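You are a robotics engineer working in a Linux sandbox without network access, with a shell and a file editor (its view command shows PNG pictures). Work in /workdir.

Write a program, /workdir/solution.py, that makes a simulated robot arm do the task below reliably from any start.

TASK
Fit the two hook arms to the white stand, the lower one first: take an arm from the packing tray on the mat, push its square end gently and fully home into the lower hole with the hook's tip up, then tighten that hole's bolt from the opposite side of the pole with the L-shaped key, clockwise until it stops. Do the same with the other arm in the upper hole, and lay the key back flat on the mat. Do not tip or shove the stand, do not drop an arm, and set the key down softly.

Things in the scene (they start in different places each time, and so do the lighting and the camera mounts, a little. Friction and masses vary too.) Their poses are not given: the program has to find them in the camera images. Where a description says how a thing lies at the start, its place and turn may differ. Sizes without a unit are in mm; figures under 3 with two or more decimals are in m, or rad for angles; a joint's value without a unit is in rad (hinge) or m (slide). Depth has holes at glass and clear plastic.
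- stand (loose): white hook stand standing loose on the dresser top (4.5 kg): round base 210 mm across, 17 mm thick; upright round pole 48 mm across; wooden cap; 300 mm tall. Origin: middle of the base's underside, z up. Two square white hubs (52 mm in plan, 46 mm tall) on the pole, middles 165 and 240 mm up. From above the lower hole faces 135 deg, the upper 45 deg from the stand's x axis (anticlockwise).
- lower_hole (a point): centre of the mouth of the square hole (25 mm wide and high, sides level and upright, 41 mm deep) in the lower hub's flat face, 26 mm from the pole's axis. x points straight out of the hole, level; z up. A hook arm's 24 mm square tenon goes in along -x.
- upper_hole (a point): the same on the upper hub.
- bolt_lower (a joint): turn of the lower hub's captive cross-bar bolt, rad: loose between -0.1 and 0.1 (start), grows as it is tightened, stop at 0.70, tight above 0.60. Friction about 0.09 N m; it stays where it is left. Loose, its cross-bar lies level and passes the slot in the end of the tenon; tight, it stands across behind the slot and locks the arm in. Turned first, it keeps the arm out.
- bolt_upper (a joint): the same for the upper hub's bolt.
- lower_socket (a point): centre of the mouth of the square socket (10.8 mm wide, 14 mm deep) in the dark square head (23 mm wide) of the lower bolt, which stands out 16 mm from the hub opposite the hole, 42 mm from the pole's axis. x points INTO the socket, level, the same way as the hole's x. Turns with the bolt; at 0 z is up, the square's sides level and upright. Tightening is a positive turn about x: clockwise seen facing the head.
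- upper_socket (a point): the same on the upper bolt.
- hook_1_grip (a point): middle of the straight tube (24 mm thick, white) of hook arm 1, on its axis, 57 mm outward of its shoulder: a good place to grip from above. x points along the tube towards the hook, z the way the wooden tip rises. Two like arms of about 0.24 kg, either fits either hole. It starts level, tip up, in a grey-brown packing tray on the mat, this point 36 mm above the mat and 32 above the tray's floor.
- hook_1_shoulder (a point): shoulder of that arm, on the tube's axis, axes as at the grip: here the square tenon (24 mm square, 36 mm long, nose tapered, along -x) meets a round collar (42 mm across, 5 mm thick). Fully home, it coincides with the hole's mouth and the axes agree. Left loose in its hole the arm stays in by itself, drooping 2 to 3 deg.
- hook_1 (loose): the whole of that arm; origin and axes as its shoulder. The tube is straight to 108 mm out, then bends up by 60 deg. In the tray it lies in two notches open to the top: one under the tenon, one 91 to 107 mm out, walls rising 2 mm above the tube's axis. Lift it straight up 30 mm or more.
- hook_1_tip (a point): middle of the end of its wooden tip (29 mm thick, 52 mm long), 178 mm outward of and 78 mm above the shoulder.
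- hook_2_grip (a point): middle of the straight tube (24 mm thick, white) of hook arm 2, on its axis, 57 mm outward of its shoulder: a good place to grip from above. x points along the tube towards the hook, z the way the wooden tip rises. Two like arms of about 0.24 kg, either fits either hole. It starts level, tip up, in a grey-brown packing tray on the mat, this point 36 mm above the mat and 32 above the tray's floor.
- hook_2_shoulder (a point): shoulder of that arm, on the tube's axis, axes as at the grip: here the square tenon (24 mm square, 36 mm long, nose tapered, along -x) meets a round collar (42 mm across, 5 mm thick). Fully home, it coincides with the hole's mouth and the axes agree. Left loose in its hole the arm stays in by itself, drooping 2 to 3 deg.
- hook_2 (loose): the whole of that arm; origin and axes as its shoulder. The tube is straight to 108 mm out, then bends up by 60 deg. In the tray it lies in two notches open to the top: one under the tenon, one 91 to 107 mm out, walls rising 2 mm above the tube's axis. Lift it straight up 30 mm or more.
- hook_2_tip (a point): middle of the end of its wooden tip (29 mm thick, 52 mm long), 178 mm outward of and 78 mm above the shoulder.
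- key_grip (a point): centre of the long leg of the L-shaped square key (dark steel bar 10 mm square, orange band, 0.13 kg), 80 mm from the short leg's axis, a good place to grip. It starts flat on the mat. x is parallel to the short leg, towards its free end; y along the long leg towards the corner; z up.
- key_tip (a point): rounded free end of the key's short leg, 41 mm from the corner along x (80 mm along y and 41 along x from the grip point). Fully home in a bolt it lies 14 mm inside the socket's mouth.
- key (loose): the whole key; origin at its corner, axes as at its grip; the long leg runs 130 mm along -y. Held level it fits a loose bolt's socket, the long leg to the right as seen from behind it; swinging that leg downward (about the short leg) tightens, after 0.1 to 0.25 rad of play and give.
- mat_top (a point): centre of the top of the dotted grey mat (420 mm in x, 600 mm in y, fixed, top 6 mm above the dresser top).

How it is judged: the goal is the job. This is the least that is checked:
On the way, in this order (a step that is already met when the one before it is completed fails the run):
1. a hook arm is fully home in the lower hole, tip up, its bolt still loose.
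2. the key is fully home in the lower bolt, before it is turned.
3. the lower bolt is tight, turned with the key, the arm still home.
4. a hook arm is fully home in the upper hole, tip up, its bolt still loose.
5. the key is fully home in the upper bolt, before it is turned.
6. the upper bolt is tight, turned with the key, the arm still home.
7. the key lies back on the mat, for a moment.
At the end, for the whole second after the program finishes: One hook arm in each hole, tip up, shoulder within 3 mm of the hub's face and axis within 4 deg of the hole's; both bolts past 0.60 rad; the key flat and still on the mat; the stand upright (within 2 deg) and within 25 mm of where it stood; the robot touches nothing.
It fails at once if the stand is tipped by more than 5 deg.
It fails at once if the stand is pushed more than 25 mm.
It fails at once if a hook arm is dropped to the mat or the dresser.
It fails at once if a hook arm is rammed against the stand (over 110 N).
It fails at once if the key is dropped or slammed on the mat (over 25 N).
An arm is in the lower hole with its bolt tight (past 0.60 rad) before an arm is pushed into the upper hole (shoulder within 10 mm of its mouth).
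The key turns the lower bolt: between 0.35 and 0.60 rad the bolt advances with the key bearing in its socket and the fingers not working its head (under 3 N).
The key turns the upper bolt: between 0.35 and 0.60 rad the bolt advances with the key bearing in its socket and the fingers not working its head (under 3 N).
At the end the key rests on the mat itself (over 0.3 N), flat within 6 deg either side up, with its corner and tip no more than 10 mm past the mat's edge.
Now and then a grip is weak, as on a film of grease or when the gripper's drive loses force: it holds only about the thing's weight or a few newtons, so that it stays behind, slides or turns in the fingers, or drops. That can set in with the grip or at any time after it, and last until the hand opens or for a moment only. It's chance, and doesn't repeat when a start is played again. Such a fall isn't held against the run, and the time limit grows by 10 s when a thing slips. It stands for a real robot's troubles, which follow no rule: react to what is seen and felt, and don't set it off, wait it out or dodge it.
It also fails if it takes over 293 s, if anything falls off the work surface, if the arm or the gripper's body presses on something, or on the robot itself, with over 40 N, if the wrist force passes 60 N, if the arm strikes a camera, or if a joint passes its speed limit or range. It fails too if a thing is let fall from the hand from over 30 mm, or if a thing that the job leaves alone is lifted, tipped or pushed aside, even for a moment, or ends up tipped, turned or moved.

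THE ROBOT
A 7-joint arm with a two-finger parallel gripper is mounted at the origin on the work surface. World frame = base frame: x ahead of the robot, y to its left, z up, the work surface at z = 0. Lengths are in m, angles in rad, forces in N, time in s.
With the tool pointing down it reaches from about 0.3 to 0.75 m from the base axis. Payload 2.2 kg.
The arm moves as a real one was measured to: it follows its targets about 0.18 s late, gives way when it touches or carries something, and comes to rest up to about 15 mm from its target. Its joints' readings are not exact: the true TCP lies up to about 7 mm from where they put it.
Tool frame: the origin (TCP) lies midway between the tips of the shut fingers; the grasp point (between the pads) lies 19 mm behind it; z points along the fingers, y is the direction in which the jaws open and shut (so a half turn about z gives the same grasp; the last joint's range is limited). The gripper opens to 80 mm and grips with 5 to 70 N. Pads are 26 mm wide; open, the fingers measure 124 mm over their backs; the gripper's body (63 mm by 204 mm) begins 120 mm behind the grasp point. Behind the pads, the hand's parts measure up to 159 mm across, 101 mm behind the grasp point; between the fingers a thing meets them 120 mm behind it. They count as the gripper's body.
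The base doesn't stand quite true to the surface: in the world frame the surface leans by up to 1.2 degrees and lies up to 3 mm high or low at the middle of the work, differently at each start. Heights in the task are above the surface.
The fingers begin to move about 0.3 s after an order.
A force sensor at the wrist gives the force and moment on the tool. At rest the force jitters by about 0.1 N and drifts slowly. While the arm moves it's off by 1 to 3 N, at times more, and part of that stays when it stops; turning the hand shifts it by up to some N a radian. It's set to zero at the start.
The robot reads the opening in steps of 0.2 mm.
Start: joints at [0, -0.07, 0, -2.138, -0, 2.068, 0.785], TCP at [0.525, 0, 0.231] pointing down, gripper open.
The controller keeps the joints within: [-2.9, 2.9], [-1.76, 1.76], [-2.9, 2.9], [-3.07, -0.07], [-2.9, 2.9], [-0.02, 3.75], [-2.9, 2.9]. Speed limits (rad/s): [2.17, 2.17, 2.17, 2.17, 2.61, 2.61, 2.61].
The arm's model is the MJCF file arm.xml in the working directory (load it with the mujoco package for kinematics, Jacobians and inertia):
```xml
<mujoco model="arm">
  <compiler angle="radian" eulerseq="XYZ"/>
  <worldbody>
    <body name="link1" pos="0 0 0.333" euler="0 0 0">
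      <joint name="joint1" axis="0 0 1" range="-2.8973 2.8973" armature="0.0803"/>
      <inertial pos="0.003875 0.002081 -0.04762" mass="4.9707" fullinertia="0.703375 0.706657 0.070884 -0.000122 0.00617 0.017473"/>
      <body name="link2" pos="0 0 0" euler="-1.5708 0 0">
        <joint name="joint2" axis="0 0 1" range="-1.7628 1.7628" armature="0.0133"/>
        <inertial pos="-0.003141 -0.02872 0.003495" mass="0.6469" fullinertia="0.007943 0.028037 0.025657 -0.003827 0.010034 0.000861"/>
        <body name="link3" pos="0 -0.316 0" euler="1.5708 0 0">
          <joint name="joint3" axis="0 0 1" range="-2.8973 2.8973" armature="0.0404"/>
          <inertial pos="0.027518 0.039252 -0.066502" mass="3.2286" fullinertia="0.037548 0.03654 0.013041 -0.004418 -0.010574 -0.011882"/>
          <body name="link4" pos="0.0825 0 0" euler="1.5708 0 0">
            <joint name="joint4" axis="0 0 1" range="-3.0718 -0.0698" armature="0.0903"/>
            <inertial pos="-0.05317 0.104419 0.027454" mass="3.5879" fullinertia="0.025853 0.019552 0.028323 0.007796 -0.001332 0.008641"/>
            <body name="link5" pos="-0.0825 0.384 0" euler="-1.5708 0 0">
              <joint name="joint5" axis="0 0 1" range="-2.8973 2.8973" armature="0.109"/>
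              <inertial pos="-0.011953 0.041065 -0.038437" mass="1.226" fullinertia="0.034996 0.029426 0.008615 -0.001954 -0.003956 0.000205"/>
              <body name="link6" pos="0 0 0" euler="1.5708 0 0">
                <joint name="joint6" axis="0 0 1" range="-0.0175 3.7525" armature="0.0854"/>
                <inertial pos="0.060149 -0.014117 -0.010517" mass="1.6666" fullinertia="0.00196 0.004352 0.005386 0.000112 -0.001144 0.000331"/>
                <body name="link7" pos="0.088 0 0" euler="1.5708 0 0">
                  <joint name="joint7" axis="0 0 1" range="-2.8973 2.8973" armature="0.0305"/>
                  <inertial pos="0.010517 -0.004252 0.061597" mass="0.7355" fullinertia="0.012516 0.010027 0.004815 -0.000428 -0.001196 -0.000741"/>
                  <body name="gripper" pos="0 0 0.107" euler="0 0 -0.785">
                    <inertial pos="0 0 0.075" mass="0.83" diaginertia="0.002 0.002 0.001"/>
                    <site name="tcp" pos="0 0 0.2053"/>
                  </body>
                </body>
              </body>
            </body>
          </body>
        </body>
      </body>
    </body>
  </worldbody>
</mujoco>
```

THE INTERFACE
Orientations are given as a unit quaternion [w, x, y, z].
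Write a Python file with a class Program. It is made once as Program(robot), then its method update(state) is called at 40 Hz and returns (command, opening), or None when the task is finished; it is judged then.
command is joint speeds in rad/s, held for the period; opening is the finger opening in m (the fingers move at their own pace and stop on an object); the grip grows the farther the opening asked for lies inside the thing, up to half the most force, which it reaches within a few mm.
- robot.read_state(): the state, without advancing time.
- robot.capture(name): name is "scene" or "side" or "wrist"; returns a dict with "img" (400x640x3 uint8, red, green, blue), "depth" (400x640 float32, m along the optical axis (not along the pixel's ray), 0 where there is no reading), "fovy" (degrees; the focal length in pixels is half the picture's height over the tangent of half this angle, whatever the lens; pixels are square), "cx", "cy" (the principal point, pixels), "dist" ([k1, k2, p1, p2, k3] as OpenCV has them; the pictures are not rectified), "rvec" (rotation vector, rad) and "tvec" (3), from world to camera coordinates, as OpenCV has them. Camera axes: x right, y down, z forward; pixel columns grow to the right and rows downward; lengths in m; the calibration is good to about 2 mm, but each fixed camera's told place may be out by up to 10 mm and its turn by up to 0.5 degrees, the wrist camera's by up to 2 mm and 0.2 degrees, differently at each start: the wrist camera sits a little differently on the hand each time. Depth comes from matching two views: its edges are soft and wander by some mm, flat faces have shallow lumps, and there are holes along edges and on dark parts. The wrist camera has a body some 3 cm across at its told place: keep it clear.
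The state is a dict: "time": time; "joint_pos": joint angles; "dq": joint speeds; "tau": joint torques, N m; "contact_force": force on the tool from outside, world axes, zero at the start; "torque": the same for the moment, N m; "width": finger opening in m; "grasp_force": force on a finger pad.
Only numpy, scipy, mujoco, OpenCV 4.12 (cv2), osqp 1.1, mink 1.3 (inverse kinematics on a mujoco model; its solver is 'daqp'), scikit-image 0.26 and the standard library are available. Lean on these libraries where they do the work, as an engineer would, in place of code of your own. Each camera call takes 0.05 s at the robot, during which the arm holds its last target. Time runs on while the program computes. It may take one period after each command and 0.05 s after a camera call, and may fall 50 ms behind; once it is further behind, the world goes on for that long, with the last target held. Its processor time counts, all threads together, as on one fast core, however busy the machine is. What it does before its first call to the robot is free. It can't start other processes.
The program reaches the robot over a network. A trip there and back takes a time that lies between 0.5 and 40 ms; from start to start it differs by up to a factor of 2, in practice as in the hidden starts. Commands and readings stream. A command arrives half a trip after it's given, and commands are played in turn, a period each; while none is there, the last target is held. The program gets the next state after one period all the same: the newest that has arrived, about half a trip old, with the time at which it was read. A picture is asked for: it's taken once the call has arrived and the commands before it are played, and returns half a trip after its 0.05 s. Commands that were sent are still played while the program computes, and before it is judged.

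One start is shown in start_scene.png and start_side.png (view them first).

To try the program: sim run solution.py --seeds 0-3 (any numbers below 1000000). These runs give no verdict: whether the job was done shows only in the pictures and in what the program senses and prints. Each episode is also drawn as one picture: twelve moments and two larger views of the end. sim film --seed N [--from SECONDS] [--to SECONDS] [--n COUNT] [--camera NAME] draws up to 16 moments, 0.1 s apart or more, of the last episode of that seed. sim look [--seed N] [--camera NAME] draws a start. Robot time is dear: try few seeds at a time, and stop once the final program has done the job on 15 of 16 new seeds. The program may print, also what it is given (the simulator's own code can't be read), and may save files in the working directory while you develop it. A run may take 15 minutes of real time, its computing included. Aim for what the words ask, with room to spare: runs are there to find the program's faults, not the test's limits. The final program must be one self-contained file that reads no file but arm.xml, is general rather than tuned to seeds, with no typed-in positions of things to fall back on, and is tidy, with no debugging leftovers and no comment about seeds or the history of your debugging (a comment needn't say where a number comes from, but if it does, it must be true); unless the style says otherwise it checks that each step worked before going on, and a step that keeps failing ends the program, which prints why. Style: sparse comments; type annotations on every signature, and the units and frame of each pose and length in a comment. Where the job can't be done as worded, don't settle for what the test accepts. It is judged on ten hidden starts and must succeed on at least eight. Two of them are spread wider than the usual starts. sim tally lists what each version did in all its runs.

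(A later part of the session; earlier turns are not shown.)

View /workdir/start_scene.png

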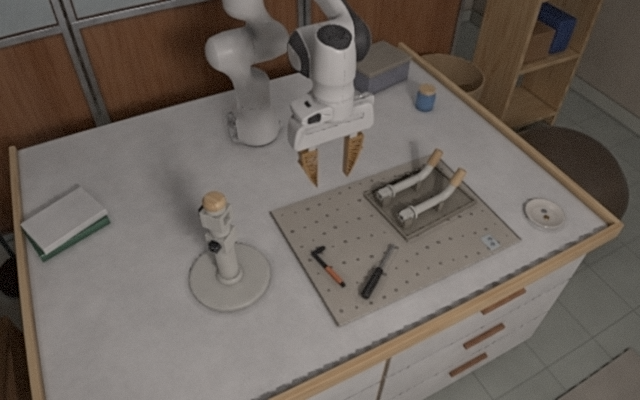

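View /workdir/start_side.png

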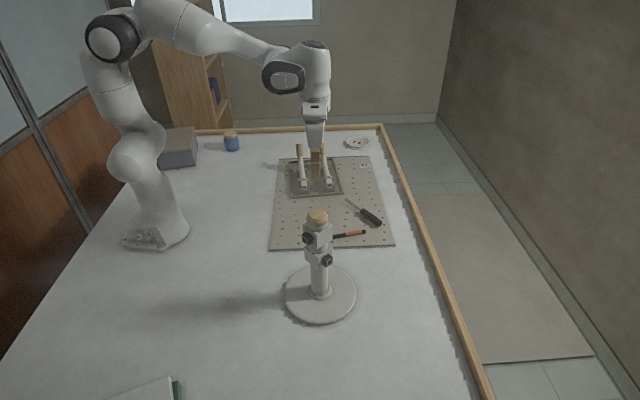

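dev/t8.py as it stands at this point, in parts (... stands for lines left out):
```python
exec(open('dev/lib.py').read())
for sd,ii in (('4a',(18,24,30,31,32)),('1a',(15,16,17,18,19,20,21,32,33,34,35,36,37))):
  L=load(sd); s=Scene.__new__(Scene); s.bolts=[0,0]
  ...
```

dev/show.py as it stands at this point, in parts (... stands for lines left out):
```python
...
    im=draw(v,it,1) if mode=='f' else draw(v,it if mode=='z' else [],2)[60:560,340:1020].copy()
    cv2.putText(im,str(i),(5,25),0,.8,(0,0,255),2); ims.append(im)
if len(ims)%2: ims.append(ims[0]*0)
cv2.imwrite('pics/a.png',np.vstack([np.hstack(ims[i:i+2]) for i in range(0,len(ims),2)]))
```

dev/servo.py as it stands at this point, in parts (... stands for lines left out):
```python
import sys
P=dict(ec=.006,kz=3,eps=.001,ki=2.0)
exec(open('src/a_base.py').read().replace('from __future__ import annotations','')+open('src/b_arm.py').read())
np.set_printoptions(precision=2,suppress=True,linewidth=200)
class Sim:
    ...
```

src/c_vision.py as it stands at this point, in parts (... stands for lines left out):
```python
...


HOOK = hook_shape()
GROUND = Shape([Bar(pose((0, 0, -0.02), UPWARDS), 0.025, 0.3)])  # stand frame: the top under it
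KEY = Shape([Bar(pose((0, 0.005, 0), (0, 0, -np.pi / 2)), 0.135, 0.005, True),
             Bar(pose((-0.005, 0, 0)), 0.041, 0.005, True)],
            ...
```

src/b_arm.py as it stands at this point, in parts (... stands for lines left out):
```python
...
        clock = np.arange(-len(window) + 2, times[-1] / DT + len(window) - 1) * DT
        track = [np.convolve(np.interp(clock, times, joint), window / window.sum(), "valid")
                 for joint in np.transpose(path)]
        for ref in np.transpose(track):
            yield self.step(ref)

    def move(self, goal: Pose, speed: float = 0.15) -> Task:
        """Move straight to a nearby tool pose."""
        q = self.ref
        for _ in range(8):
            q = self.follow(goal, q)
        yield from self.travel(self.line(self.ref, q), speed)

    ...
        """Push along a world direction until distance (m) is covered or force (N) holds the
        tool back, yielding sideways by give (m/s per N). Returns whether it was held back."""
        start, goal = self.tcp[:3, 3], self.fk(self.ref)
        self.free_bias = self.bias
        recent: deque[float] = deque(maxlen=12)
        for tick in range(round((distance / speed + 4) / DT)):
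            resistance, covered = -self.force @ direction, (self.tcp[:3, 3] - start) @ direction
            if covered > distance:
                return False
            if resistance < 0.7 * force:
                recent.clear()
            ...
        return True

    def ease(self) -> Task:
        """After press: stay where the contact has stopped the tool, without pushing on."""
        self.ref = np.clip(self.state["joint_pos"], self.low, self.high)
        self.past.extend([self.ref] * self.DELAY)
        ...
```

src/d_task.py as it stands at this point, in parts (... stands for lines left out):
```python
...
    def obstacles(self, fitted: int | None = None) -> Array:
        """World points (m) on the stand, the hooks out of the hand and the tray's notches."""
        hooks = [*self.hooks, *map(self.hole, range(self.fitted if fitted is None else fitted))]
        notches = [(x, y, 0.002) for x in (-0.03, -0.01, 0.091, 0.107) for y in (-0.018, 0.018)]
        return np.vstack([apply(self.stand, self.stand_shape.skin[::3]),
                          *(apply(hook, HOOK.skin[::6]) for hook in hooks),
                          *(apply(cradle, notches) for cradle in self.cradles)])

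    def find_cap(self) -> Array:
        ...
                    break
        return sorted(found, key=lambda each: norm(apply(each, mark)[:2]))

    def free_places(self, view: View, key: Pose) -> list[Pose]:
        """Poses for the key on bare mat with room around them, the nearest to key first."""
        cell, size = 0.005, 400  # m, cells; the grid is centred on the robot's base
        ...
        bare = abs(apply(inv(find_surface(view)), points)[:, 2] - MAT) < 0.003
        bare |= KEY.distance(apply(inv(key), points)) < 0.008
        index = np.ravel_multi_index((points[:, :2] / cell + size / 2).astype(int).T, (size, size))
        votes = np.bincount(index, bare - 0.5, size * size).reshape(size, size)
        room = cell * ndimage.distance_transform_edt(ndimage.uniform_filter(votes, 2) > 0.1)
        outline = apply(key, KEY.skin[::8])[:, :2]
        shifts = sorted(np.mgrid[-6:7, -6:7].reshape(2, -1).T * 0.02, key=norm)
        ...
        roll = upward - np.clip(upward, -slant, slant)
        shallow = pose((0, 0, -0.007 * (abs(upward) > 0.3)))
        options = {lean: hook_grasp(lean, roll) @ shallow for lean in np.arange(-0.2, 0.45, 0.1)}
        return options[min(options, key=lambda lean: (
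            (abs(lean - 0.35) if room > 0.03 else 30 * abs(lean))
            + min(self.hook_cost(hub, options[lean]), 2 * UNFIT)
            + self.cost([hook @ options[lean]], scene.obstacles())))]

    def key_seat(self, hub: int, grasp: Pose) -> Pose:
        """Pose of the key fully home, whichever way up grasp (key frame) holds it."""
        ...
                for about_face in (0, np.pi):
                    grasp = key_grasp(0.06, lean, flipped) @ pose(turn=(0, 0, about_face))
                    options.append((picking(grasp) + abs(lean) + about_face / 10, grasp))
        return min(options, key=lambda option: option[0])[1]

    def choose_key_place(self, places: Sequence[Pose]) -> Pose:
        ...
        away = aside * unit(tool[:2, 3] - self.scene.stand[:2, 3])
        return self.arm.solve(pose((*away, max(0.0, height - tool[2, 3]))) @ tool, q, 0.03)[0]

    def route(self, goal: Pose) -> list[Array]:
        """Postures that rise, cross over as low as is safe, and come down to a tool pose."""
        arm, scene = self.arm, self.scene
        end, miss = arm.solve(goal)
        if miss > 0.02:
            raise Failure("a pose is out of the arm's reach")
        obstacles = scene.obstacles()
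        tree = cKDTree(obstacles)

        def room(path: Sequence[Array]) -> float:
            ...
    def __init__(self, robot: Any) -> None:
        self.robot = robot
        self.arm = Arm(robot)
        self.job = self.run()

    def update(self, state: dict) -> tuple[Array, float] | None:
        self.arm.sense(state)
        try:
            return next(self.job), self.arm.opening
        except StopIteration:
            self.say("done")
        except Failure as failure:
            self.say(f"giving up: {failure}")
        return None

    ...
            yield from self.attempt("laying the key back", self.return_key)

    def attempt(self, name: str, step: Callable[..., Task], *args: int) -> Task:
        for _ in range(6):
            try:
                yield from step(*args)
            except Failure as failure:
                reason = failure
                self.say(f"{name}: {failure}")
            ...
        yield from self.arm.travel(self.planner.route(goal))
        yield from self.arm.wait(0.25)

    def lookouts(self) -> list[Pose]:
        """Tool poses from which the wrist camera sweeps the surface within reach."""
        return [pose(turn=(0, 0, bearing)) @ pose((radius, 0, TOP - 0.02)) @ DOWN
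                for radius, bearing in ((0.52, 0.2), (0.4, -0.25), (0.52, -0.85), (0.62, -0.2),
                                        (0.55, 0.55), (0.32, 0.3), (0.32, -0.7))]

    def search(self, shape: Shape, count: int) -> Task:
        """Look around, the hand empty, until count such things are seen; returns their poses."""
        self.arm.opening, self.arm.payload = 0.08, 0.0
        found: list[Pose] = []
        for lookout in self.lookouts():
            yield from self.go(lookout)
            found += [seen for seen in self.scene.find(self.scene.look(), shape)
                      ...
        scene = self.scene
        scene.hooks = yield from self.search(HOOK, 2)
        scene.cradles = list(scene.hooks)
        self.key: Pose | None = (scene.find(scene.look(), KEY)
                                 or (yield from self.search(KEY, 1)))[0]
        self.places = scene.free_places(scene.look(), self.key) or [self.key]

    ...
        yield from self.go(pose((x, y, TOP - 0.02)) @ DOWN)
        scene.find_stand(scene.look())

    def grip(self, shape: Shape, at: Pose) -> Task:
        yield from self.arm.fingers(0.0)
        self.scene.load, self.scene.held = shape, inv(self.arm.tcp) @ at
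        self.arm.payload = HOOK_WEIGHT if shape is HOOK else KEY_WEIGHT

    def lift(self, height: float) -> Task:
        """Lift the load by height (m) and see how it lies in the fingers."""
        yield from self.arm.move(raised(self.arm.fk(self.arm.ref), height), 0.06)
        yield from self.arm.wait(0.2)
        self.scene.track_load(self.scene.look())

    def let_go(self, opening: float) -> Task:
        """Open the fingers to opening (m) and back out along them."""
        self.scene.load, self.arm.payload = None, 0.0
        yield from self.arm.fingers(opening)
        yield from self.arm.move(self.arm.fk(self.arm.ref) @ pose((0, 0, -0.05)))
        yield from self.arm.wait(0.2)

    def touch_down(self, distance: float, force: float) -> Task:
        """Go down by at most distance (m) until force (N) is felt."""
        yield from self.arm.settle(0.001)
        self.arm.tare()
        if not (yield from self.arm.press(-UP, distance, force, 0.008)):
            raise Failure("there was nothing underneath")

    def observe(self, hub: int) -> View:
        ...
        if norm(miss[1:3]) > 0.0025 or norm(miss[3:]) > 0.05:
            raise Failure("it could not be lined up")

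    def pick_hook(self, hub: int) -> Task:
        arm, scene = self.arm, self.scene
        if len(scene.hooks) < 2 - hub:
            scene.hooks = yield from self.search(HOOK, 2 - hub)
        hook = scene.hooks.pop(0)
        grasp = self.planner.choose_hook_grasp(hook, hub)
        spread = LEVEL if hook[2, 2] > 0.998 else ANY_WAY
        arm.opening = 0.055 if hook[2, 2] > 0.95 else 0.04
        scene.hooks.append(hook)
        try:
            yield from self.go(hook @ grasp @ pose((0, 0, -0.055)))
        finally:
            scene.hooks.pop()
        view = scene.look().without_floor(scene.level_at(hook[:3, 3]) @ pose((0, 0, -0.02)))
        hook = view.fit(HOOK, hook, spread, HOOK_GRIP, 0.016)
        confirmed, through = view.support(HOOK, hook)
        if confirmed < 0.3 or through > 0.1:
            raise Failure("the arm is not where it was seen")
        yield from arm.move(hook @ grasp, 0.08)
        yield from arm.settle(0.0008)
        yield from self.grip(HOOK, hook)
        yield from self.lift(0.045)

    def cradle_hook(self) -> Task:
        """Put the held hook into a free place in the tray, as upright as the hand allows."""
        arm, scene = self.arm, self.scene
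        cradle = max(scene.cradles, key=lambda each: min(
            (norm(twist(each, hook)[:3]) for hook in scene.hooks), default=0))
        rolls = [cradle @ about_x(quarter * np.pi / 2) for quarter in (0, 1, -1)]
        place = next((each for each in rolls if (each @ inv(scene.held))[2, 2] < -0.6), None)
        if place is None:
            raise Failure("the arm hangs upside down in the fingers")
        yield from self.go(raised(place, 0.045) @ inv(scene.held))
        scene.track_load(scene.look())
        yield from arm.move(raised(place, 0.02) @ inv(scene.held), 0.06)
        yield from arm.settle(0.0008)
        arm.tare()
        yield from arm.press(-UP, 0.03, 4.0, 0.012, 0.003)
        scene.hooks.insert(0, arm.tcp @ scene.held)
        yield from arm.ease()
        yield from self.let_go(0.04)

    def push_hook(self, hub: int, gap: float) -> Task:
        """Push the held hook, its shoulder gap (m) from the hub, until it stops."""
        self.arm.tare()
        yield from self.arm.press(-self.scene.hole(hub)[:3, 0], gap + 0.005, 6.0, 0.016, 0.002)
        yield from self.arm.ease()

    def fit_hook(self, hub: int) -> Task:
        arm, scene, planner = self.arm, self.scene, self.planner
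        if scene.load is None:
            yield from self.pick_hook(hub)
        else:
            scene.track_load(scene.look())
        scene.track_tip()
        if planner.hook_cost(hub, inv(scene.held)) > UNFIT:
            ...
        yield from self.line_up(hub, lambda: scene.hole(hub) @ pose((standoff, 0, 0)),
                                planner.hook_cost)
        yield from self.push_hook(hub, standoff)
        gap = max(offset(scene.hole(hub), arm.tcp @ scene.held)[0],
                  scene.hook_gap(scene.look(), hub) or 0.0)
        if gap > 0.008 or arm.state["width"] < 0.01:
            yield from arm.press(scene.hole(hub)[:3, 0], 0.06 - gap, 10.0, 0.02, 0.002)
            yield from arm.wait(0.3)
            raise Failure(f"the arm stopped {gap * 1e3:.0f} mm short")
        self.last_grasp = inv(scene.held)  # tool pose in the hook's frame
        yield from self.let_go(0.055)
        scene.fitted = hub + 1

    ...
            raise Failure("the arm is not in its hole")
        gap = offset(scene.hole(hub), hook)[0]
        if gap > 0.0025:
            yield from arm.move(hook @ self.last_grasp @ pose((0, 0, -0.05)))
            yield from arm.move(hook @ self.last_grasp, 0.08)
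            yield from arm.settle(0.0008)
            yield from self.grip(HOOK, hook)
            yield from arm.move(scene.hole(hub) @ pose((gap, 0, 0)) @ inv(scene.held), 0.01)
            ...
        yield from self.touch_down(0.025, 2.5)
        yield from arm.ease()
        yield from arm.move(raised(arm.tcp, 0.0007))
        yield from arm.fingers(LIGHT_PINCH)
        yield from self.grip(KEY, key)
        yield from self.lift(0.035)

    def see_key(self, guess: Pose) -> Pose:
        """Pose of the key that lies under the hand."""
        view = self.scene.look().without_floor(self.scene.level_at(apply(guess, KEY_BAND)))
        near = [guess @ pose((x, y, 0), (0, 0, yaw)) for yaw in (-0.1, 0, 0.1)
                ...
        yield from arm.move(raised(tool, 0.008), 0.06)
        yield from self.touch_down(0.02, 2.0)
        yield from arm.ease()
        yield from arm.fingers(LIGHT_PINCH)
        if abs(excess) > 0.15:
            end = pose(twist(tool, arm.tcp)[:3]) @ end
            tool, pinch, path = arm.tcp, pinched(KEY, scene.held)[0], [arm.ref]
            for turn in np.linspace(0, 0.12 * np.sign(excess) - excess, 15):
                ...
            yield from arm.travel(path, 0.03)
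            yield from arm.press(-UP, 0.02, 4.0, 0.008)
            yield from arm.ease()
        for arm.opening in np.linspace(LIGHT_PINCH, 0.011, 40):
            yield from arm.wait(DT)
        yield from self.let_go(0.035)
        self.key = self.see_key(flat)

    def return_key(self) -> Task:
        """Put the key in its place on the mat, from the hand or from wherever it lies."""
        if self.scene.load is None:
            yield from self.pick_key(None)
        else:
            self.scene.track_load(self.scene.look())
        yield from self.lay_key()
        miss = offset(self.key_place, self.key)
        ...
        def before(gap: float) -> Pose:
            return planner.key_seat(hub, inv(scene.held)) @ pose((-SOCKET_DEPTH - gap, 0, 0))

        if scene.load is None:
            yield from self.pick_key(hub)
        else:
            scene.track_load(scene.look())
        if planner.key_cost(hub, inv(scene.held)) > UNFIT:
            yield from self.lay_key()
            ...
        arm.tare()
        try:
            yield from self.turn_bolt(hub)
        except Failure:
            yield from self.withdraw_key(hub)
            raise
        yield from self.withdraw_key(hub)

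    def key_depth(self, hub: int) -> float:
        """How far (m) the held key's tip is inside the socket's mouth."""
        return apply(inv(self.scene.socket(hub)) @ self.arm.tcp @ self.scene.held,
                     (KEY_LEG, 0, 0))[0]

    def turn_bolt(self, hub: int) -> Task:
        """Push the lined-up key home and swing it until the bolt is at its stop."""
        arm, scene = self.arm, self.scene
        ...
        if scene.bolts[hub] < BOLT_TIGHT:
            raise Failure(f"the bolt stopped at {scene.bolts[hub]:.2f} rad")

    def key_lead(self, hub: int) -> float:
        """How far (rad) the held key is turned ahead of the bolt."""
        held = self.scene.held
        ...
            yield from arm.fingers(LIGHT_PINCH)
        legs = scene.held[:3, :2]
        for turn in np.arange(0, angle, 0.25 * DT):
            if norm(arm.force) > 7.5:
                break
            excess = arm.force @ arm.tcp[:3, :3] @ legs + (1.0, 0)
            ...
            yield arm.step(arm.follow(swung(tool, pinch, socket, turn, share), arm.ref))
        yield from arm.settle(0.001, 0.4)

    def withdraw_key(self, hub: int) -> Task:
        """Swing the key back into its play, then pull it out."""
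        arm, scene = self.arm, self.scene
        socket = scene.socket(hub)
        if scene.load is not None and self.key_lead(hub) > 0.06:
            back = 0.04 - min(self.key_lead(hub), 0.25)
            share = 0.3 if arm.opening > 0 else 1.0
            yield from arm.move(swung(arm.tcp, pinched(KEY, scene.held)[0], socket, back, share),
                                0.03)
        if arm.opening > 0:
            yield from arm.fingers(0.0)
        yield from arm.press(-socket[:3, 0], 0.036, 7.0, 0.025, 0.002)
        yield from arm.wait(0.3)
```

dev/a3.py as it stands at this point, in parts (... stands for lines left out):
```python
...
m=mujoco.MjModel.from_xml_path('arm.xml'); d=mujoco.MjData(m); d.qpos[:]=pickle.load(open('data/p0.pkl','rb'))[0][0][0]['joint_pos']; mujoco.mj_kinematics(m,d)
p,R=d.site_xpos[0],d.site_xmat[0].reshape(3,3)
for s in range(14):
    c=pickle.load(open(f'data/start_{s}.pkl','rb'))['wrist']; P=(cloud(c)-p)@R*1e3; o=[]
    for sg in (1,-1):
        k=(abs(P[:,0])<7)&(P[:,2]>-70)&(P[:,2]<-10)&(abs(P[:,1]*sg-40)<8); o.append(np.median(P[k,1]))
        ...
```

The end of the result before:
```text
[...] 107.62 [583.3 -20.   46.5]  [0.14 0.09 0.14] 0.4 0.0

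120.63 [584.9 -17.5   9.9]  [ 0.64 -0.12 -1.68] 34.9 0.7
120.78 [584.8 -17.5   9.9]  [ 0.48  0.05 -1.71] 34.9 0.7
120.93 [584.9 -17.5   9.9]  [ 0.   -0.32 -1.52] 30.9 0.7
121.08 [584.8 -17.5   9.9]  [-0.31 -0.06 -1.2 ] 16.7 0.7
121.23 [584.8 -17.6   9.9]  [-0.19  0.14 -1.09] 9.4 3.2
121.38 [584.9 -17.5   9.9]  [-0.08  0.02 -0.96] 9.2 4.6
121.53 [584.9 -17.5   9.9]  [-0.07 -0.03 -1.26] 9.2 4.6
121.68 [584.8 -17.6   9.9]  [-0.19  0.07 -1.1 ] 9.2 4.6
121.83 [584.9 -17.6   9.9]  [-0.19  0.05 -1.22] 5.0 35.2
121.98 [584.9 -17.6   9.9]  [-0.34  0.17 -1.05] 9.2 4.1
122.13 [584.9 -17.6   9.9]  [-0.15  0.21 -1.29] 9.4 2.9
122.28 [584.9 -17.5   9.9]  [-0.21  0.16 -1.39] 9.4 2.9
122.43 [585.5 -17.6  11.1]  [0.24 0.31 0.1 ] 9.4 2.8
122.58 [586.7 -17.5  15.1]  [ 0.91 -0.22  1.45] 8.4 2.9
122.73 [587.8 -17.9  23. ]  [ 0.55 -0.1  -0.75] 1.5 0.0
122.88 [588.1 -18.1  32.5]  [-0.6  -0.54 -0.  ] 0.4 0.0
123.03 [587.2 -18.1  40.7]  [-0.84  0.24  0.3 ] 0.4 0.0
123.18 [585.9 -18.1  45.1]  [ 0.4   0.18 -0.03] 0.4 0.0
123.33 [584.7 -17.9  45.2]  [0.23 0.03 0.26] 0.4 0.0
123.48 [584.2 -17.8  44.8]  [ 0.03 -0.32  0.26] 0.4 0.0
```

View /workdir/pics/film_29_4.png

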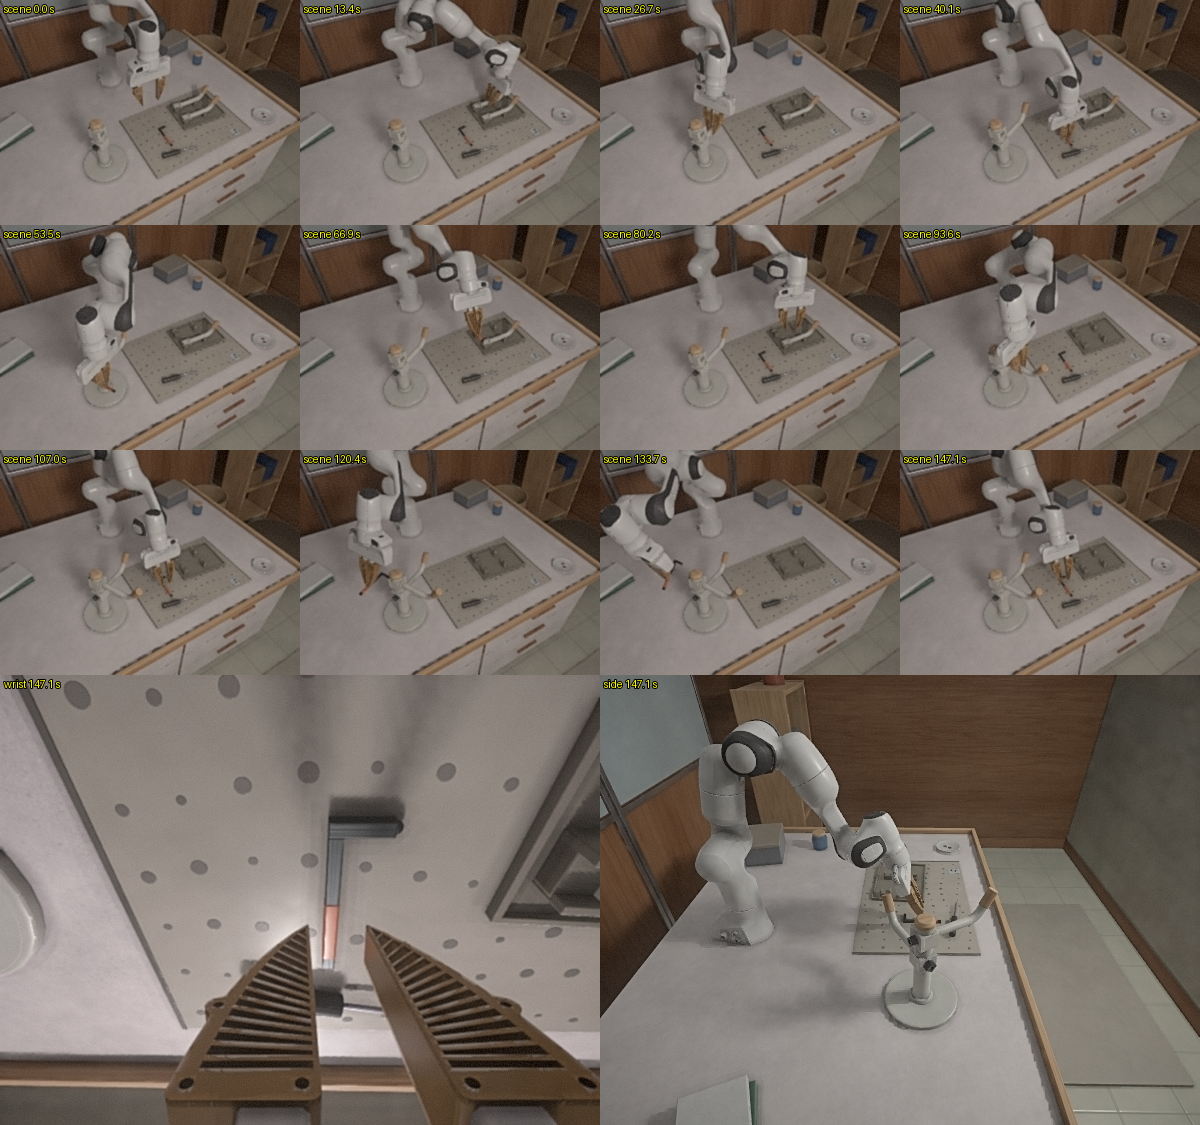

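```bash
cd /workdir; cat > dev/t12.py <<'E'
exec(open('dev/lib.py').read()); rows=[]
L=load(6); H=[f[-1] for f in L['fits'] if f[0]==2 and f[1]=='HOOK' and f[-1][2,2]>.99 and .03<f[-1][2,3]<.06]; H.sort(key=lambda h:h[0,3]); print([fmt(h) for h in H],fmt(inv(H[0])@H[1]))
f=[f for f in L['fits'] if f[0]==31][0]; C=f[-1]@pose((0,offset(H[1],H[0])[1],0)); v=view(L,31); P=apply(inv(C),v.points[v.valid])*1e3
k=(abs(P[:,0]-60)<140)&(abs(P[:,1])<60)&(P[:,2]<20); P=P[k]; col=cv2.applyColorMap(np.clip((P[:,2]+40)*5,0,255).astype('u1'),cv2.COLORMAP_TURBO)[:,0]
a=np.zeros((500,1280,3),'u1'); a[(250+P[:,1]*4).astype(int),(330+P[:,0]*4).astype(int)]=col; b=np.zeros((400,640,3),'u1')
for m,c in(((P[:,0]<0)&(P[:,0]>-40),(255,255,255)),(abs(P[:,0]-99)<7,(0,255,0))): b[np.clip(100-P[m,2]*6,0,399).astype(int),np.clip(320+P[m,1]*6,0,639).astype(int)]=c
for m in ((P[:,0]<20)&(P[:,2]>-7),(P[:,0]>60)&(P[:,2]>-2)): print(np.percentile(P[m,0],(3,97)),np.percentile(P[m&(P[:,1]>0),1],(5,95)),np.percentile(P[m&(P[:,1]<0),1],(5,95)),np.percentile(P[m,2],(50,90)))
cv2.imwrite('pics/a.png',np.vstack([cv2.dilate(a,None),np.hstack([b,draw(v,[],1)])]))
E
python dev/t12.py
```

View /workdir/pics/a.png

```text
[array([504.22, 177.  ,  49.65,  -0.21,   0.11,  94.21]), array([603.61, 184.33,  49.33,  -0.42,  -0.19,  94.04])] [  0.01 -99.66  -0.42  -0.32  -0.05  -0.17]
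[-34.05 -11.73] [13.81 19.73] [-20.07 -14.55] [0.96 2.21]
Traceback (most recent call last):
  File "/workdir/dev/t12.py", line 7, in <module>
    for m in ((P[:,0]<20)&(P[:,2]>-7),(P[:,0]>60)&(P[:,2]>-2)): print(np.percentile(P[m,0],(3,97)),np.percentile(P[m&(P[:,1]>0),1],(5,95)),np.percentile(P[m&(P[:,1]<0),1],(5,95)),np.percentile(P[m,2],(50,90)))
                                                                                                                                           ~~~~~~~~~~~~~^^^^^^^^^^^^^^^^^^^^^^^^^^
IndexError: index -1 is out of bounds for axis 0 with size 0
```

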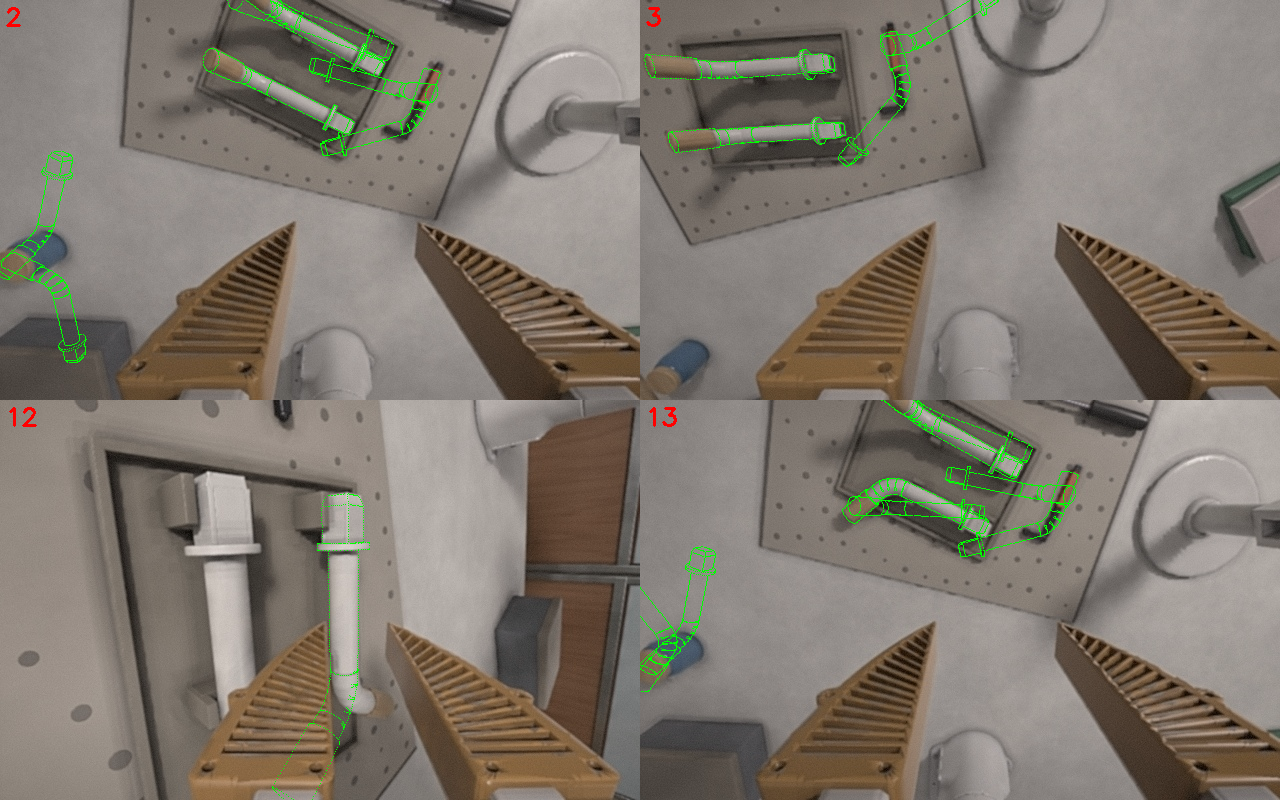

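```bash
cd /workdir; python - <<'E'
exec(open('dev/rep.py').read())
V,A,T='src/c_vision.py','src/b_arm.py','src/d_task.py'
rep(V,'GROUND = Shape(','''NOTCHES = ((-0.035, 0.024), (0.091, 0.016))  # m, start and length along a hook in the tray
CRADLE = Shape([Bar(pose((x, 0, -0.0185)), length, 0.0205, True) for x, length in NOTCHES],
               [Bar(pose((x - 1e-4, 0, 0.0015)), length + 2e-4, 0.0135, True)
                for x, length in NOTCHES])
GROUND = Shape(''')
rep(A,'''        for ref in np.transpose(track):
''','''        self.free_bias = self.bias
        for ref in np.transpose(track):
            if norm(self.readings[-1]) > 18.0:
                yield from self.ease()
                raise Failure("the hand ran into something")
''','After press: stay','Stay')
rep(T,'bare - 0.5, size','bare - 0.8, size','(votes, 2) > 0.1)','(votes, 2) > 0.01)',
'''        notches = [(x, y, 0.002) for x in (-0.03, -0.01, 0.091, 0.107) for y in (-0.018, 0.018)]
''','','apply(cradle, notches)','apply(cradle, CRADLE.skin[::6])',
'for _ in range(6):\n            try','for _ in range(8):\n            try',
'''        self.job = self.run()
''','''        self.key: Pose | None = None  # where the key lies, if that is known
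        self.last_hold = np.array([0.0, 1.0, 0.0])  # m, where the fingers last held something
        self.job = self.run()
'''.replace('np.array([0.0, 1.0, 0.0])  # m, where the fingers last held something','None  # m, world: where the fingers last held something').replace('self.last_hold =','self.last_hold: Array | None ='),
'''        self.arm.sense(state)
''','''        self.arm.sense(state)
        if state["grasp_force"] > 2.0:
            self.last_hold = self.arm.tcp[:3, 3]
''','''        self.key: Pose | None = (scene.find(scene.look(), KEY)
                                 or (yield from self.search(KEY, 1)))[0]''','''        self.key = (scene.find(scene.look(), KEY) or (yield from self.search(KEY, 1)))[0]''',
'''    def free_places(''','''    def key_in_socket(self, view: View, hub: int) -> Pose | None:
        """Pose of the key if it hangs by itself in a bolt's socket."""
        guesses = [self.socket(hub) @ pose((depth - KEY_LEG, 0, 0), (turn, 0, 0))
                   for depth in (0.008, SOCKET_DEPTH) for turn in np.arange(0, 2 * np.pi, 0.04)]
        key = view.fit(KEY, view.best_guesses(KEY, guesses, 1)[0], (0.004,) * 3 + (0.1,) * 3,
                       (KEY_LEG, 0, 0), 0.015, [(self.stand_shape, self.stand)])
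        confirmed, through = view.support(KEY, key)
        return key if confirmed > 0.3 and through < 0.1 else None

    def free_places(''',
'''        return options[min(options, key=lambda lean: (
            (abs(lean - 0.35) if room > 0.03 else 30 * abs(lean))
            + min(self.hook_cost(hub, options[lean]), 2 * UNFIT)
            + self.cost([hook @ options[lean]], scene.obstacles())))]
''','''        picking = {lean: self.cost([hook @ grasp], scene.obstacles())
                   for lean, grasp in options.items()}
        best = min(options, key=lambda lean: (
            (abs(lean - 0.35) if room > 0.03 else 10 * abs(lean)) + picking[lean]
            + min(self.hook_cost(hub, options[lean]), 2 * UNFIT)))
        if picking[best] > 2 * UNFIT:
            raise Failure("the arm lies where the hand cannot get at it")
        return options[best]
''','''        return min(options, key=lambda option: option[0])[1]''','''        cost, grasp = min(options, key=lambda option: option[0])
        if cost > 3 * UNFIT:
            raise Failure("the key lies where the hand cannot get at it")
        return grasp''')
cut(T,'    def lookouts(','    def search(','''    def lookouts(self) -> list[Pose]:
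        """Tool poses from which the wrist camera sweeps the surface within reach, beginning
        near where something was last held."""
        poses = [pose(turn=(0, 0, bearing)) @ pose((radius, 0, TOP - 0.02)) @ DOWN
                 for radius, bearing in ((0.52, 0.2), (0.4, -0.2), (0.52, -0.85), (0.62, -0.25),
                                         (0.55, 0.55), (0.32, 0.3), (0.32, -0.75))]
        if self.last_hold is not None:
            poses.sort(key=lambda tool: norm((apply(tool, (0.09, 0, 0)) - self.last_hold)[:2]))
        return poses

''')
cut(T,'    def grip(','    def let_go(','''    def grip(self, shape: Shape, at: Pose) -> Task:
        """Close the fingers on a shape, and once more if the grip feels weak."""
        arm = self.arm
        for _ in range(4):
            if shape is KEY:
                yield from arm.fingers(LIGHT_PINCH)
            yield from arm.fingers(0.0)
            if arm.state["grasp_force"] > 22.0 and arm.state["width"] > 0.002:
                self.scene.load, self.scene.held = shape, inv(arm.tcp) @ at
                arm.payload = HOOK_WEIGHT if shape is HOOK else KEY_WEIGHT
                return
            self.say("the grip is weak; gripping again")
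            yield from arm.fingers(0.04 if shape is HOOK else 0.025)
        raise Failure("the fingers get no firm grip")

    def lift(self, height: float) -> Task:
        """Lift the load by height (m); returns whether it came along."""
        yield from self.arm.move(raised(self.arm.fk(self.arm.ref), height), 0.06)
        yield from self.arm.wait(0.2)
        if self.arm.state["width"] < 0.002:
            self.scene.load, self.arm.payload = None, 0.0
        return self.scene.load is not None

''')
cut(T,'    def pick_hook(','    def push_hook(','''    def pick_hook(self, hub: int) -> Task:
        arm, scene = self.arm, self.scene
        if len(scene.hooks) < 2 - hub:
            scene.hooks = yield from self.search(HOOK, 2 - hub)
        hook = scene.hooks.pop(0)
        grasp = self.planner.choose_hook_grasp(hook, hub)
        arm.opening = 0.055 if hook[2, 2] > 0.95 else 0.04
        route = self.planner.route(hook @ grasp @ pose((0, 0, -0.055)), [hook])
        yield from arm.travel(route)
        yield from arm.wait(0.25)
        view = scene.look().without_floor(scene.level_at(hook[:3, 3]) @ pose((0, 0, -0.02)))
        hook = view.fit(HOOK, hook, LEVEL if hook[2, 2] > 0.998 else ANY_WAY, HOOK_GRIP, 0.016)
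        confirmed, through = view.support(HOOK, hook)
        if confirmed < 0.3 or through > 0.1:
            raise Failure("the arm is not where it was seen")
        yield from arm.move(hook @ grasp, 0.08)
        yield from arm.settle(0.0008)
        yield from self.grip(HOOK, hook)
        if not (yield from self.lift(0.045)):
            scene.hooks.insert(0, hook)
            raise Failure("the arm stayed behind")

    def cradle_hook(self) -> Task:
        """Put the held hook into a free place in the tray, as upright as the hand allows."""
        arm, scene = self.arm, self.scene
        cradle = max(scene.cradles, key=lambda each: min(
            (norm(twist(each, hook)[:3]) for hook in scene.hooks), default=0))
        rolls = [about_x(quarter * np.pi / 2) for quarter in (0, 1, -1)]
        roll = next((each for each in rolls if (each @ inv(scene.held))[2, 2] < -0.55), None)
        if roll is None:
            yield from self.lower_hook()
            return
        yield from self.go(raised(cradle, 0.05) @ roll @ inv(scene.held))
        view = scene.look()
        scene.track_load(view)
        cradle = view.without_floor(cradle @ pose((0, 0, -0.03))).fit(
            CRADLE, cradle, (0.005,) * 3 + (0.005, 0.005, 0.01), gate=0.01)
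        yield from arm.move(raised(cradle, 0.02) @ roll @ inv(scene.held), 0.06)
        yield from arm.settle(0.0008)
        arm.tare()
        yield from arm.press(-UP, 0.03, 4.0, 0.012, 0.003)
        scene.hooks.insert(0, arm.tcp @ scene.held)
        yield from arm.ease()
        yield from self.let_go(0.04)

    def lower_hook(self) -> Task:
        """Lower a hook that dangles in the fingers until it touches bare mat, and let it down."""
        arm, scene = self.arm, self.scene
        taken = [apply(self.key or self.key_place, KEY_BAND)]
        yield from ()

''')
cut(T,'    def lower_hook(','    def push_hook(','''    def lower_hook(self) -> Task:
        """Lower a hook that dangles in the fingers until it touches bare mat, and ease it down."""
        arm, scene = self.arm, self.scene
        place = max(self.places, key=lambda each: norm(twist(each, self.key)[:3]))
        tool = place @ key_grasp(0.06, 0.0)
        depth = tool[2, 3] - apply(tool @ scene.held, HOOK.skin)[:, 2].min()
        yield from self.go(raised(tool, max(depth, 0.0) + 0.025))
        yield from self.touch_down(0.06, 2.0)
        yield from arm.ease()
        yield from self.slacken(0.021, 0.026)
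        yield from self.let_go(0.055)

    def slacken(self, tight: float, loose: float) -> Task:
        """Open slowly from tight to loose (m), so that the load slides down and does not fall."""
        for opening in np.linspace(tight, loose, 40):
            self.arm.opening = opening
            yield from self.arm.wait(DT)

''')
rep(T,'''    def route(self, goal: Pose) -> list[Array]:
        """Postures that rise, cross over as low as is safe, and come down to a tool pose."""''','''    def route(self, goal: Pose, hooks: Sequence[Pose] = ()) -> list[Array]:
        """Postures that rise, cross over as low as is safe, and come down to a tool pose,
        clear of the scene and of any further hooks."""''',
'''        obstacles = scene.obstacles()
        tree''','''        obstacles = np.vstack([scene.obstacles(), *(apply(h, HOOK.skin[::6]) for h in hooks)])
        tree''',
'''        for arm.opening in np.linspace(LIGHT_PINCH, 0.011, 40):
            yield from arm.wait(DT)
''','''        yield from self.slacken(LIGHT_PINCH, 0.011)
''','''            yield from self.pick_hook(hub)
        else:
            scene.track_load(scene.look())
''','''            yield from self.pick_hook(hub)
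        scene.track_load(scene.look())
''','''            yield from self.pick_key(hub)
        else:
            scene.track_load(scene.look())
''','''            yield from self.pick_key(hub)
        scene.track_load(scene.look())
''','''            yield from self.pick_key(None)
        else:
            self.scene.track_load(self.scene.look())
''','''            yield from self.pick_key(None)
        self.scene.track_load(self.scene.look())
''','''        yield from arm.fingers(LIGHT_PINCH)
        yield from self.grip(KEY, key)
        yield from self.lift(0.035)
''','''        yield from self.grip(KEY, key)
        if not (yield from self.lift(0.035)):
            self.key = key
            raise Failure("the key stayed behind")
''','''        gap = max(offset(scene.hole(hub), arm.tcp @ scene.held)[0],
                  scene.hook_gap(scene.look(), hub) or 0.0)
        if gap > 0.008 or arm.state["width"] < 0.01:
''','''        gap = scene.hook_gap(scene.look(), hub)
        if gap is None:
            if arm.state["width"] < 0.01:
                scene.load = None
                yield from self.let_go(0.055)
                raise Failure("the arm slipped out of the fingers")
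            gap = offset(scene.hole(hub), arm.tcp @ scene.held)[0]
        if gap > 0.01:
''','''        self.last_grasp = inv(scene.held)  # tool pose in the hook's frame
''','',
'''            yield from arm.move(hook @ self.last_grasp @ pose((0, 0, -0.05)))
            yield from arm.move(hook @ self.last_grasp, 0.08)
''','''            yield from arm.move(hook @ inv(scene.held) @ pose((0, 0, -0.05)))
            yield from arm.move(hook @ inv(scene.held), 0.08)
''',
'''        if scene.load is None:
            yield from self.pick_key(hub)
''','''        if scene.bolts[hub] > BOLT_TIGHT:
            return
        if scene.load is None:
            yield from self.pick_key(hub)
''','''        except Failure:
            yield from self.withdraw_key(hub)
            raise
        yield from self.withdraw_key(hub)
''','''        except Failure as failure:
            self.say(f"turning the key: {failure}")
        yield from self.withdraw_key(hub)
        if scene.bolts[hub] <= BOLT_TIGHT:
            raise Failure(f"the bolt stands at only {scene.bolts[hub]:.2f} rad")
''')
cut(T,'    def turn_bolt(','    def key_lead(','''    def observe_key(self, hub: int) -> Task:
        """Find the key and its bolt. If it has slipped from the fingers and hangs in the socket,
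        grip it again there."""
        arm, scene = self.arm, self.scene
        if arm.state["grasp_force"] > 0.5 and arm.state["width"] > 0.002:
            scene.track_bolt(self.observe(hub), hub)
            return
        radius = -apply(inv(scene.held), pinched(KEY, scene.held)[0])[1]
        yield from self.let_go(0.03, 0.015)
        view = scene.look()
        scene.track_stand(view, hub)
        scene.track_bolt(view, hub)
        key = scene.key_in_socket(view, hub)
        if key is None:
            raise Failure("the key slipped out of the fingers")
        self.say("the key slipped and hangs in the socket; gripping it again")
        tool = min((key @ key_grasp(radius, lean, scene.held[1, 0] < 0) @ pose((0, 0, 0.002))
                    for lean in np.arange(-0.6, 0.81, 0.1)),
                   key=lambda each: (self.planner.cost([each], scene.obstacles(), arm.ref)
                                     + norm(twist(each, arm.tcp)[3:])))
        yield from arm.move(tool @ pose((0, 0, -0.015)), 0.06)
        yield from arm.move(tool, 0.04)
        yield from arm.settle(0.0008)
        yield from self.grip(KEY, key)
        scene.track_bolt(self.observe(hub), hub)

    def seat_key(self, hub: int) -> Task:
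        """Push the key to the bottom of the socket."""
        distance = SOCKET_DEPTH - self.key_depth(hub) + 0.006
        yield from self.arm.press(self.scene.socket(hub)[:3, 0], distance, 4.0, 0.01, 0.002)
        yield from self.arm.ease()
        yield from self.observe_key(hub)
        if self.key_depth(hub) < SOCKET_DEPTH - 0.0012:
            raise Failure(f"the key went only {self.key_depth(hub) * 1e3:.0f} mm in")

    def turn_bolt(self, hub: int) -> Task:
        """Push the lined-up key home and swing it until the bolt is at its stop."""
        for _ in range(4):
            if self.key_depth(hub) < SOCKET_DEPTH - 0.002:
                yield from self.seat_key(hub)
            yield from self.swing_key(hub)
            yield from self.observe_key(hub)
            if self.scene.bolts[hub] > BOLT_STOP - 0.02:
                return

''')
cut(T,'    def withdraw_key(','','''    def withdraw_key(self, hub: int) -> Task:
        """Swing the key back into its play, pull it out and see how the bolt stands."""
        arm, scene = self.arm, self.scene
        for _ in range(3):
            if scene.load is None or self.key_depth(hub) < -0.008:
                return
            socket, lead = scene.socket(hub), min(self.key_lead(hub), 0.25)
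            if lead > 0.06:
                share = 0.3 if arm.opening > 0 else 1.0
                yield from arm.move(
                    swung(arm.tcp, pinched(KEY, scene.held)[0], socket, 0.04 - lead, share), 0.03)
            if arm.opening > 0:
                yield from arm.fingers(0.0)
            yield from arm.press(-socket[:3, 0], self.key_depth(hub) + 0.022, 7.0, 0.025, 0.002)
            yield from arm.wait(0.3)
            yield from self.observe_key(hub)
        if self.key_depth(hub) > 0:
            raise Stuck("the key does not come out of the socket")
''')
rep(T,'            if norm(arm.force) > 7.5:','            if norm(arm.force) > 7.5 or arm.state["grasp_force"] < 0.5:',
'        except Failure as failure:\n            self.say(f"giving','        except (Failure, Stuck) as failure:\n            self.say(f"giving')
rep('src/a_base.py','def pose(','''class Stuck(Exception):
    """A step did not work, and trying again could do harm."""


def pose(''')
E
cat > dev/t13.py <<'E'
exec(open('dev/lib.py').read())
for sd in (3,4,5,6):
    L=load(sd); F=[f for f in L['fits'] if f[1]=='HOOK']; h=[f for f in F if f[0]==6][-1][-1]; v=view(L,7); r=np.random.default_rng(0)
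    for k in range(3):
        g=h@pose(r.uniform(-1,1,3)*(.006,.006,.003)); print(sd,fmt(inv(h)@v.without_floor(g@pose((0,0,-.03))).fit(CRADLE,g,(0.005,) * 3 + (0.005, 0.005, 0.01), gate=0.01)))
E
python dev/t13.py
cat > dev/fault.py <<'E'
import json
_Q=json.load(open('dev/faults.json'))
_ph={}
def _mark(cls,name):
    o=getattr(cls,name)
    def w(s,*a,**k):
        p=LOG['p']; l=getattr(getattr(p,'scene',None),'load',None); key=name+('' if l is None else 'H' if l is HOOK else 'K')
        _ph.setdefault(key,[]).append(len(LOG['st'])); return (yield from o(s,*a,**k))
    setattr(cls,name,w)
for n in('go','swing_key','seat_key','push_hook','withdraw_key'): _mark(_P,n)
def FAULT(s,r):
    if not hasattr(s,'_f'):
        n=abs([c for c,_,_ in LOG['shots'] if c['fovy']<65][0]['tvec'][0]); s._f=min(_Q,key=lambda q:abs(q[0]-n))[1]; s._d=set()
    for i,(key,k,t,dur,op) in enumerate(s._f):
        if len(_ph.get(key,[]))>k and 0<=len(LOG['st'])-_ph[key][k]-t*40<dur*40:
            if i not in s._d: s._d.add(i); note(f'INJECT {key} {op}')
            return r[0],op
    return r
E
cat > dev/mkf.py <<'E'
import json,pickle,sys
F=eval(sys.argv[1]); json.dump([[abs(float(pickle.load(open(f'data/start_{s}.pkl','rb'))['side']['tvec'][0])),f] for s,f in F.items()],open('dev/faults.json','w'))
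E
```

```text
3 [-1.59 -0.29 -0.48  0.13  0.01  0.06]
3 [-2.14 -0.38 -0.48  0.11  0.02 -0.23]
3 [-1.48 -0.28 -0.47  0.12  0.    0.07]
4 [-1.68 -0.28 -0.13  0.06 -0.   -0.17]
4 [-2.17 -0.31 -0.12  0.06 -0.02 -0.23]
4 [-1.69 -0.26 -0.13  0.06 -0.01 -0.14]
5 [ 0.02 -0.13 -0.3   0.08 -0.04  0.41]
5 [-0.07 -0.1  -0.3   0.08 -0.04  0.44]
5 [-0.   -0.12 -0.29  0.08 -0.04  0.41]
6 [-0.87 -0.22 -0.32  0.07  0.06  0.04]
6 [-1.08 -0.19 -0.3   0.07  0.03  0.09]
6 [-0.89 -0.21 -0.32  0.07  0.05  0.06]
```

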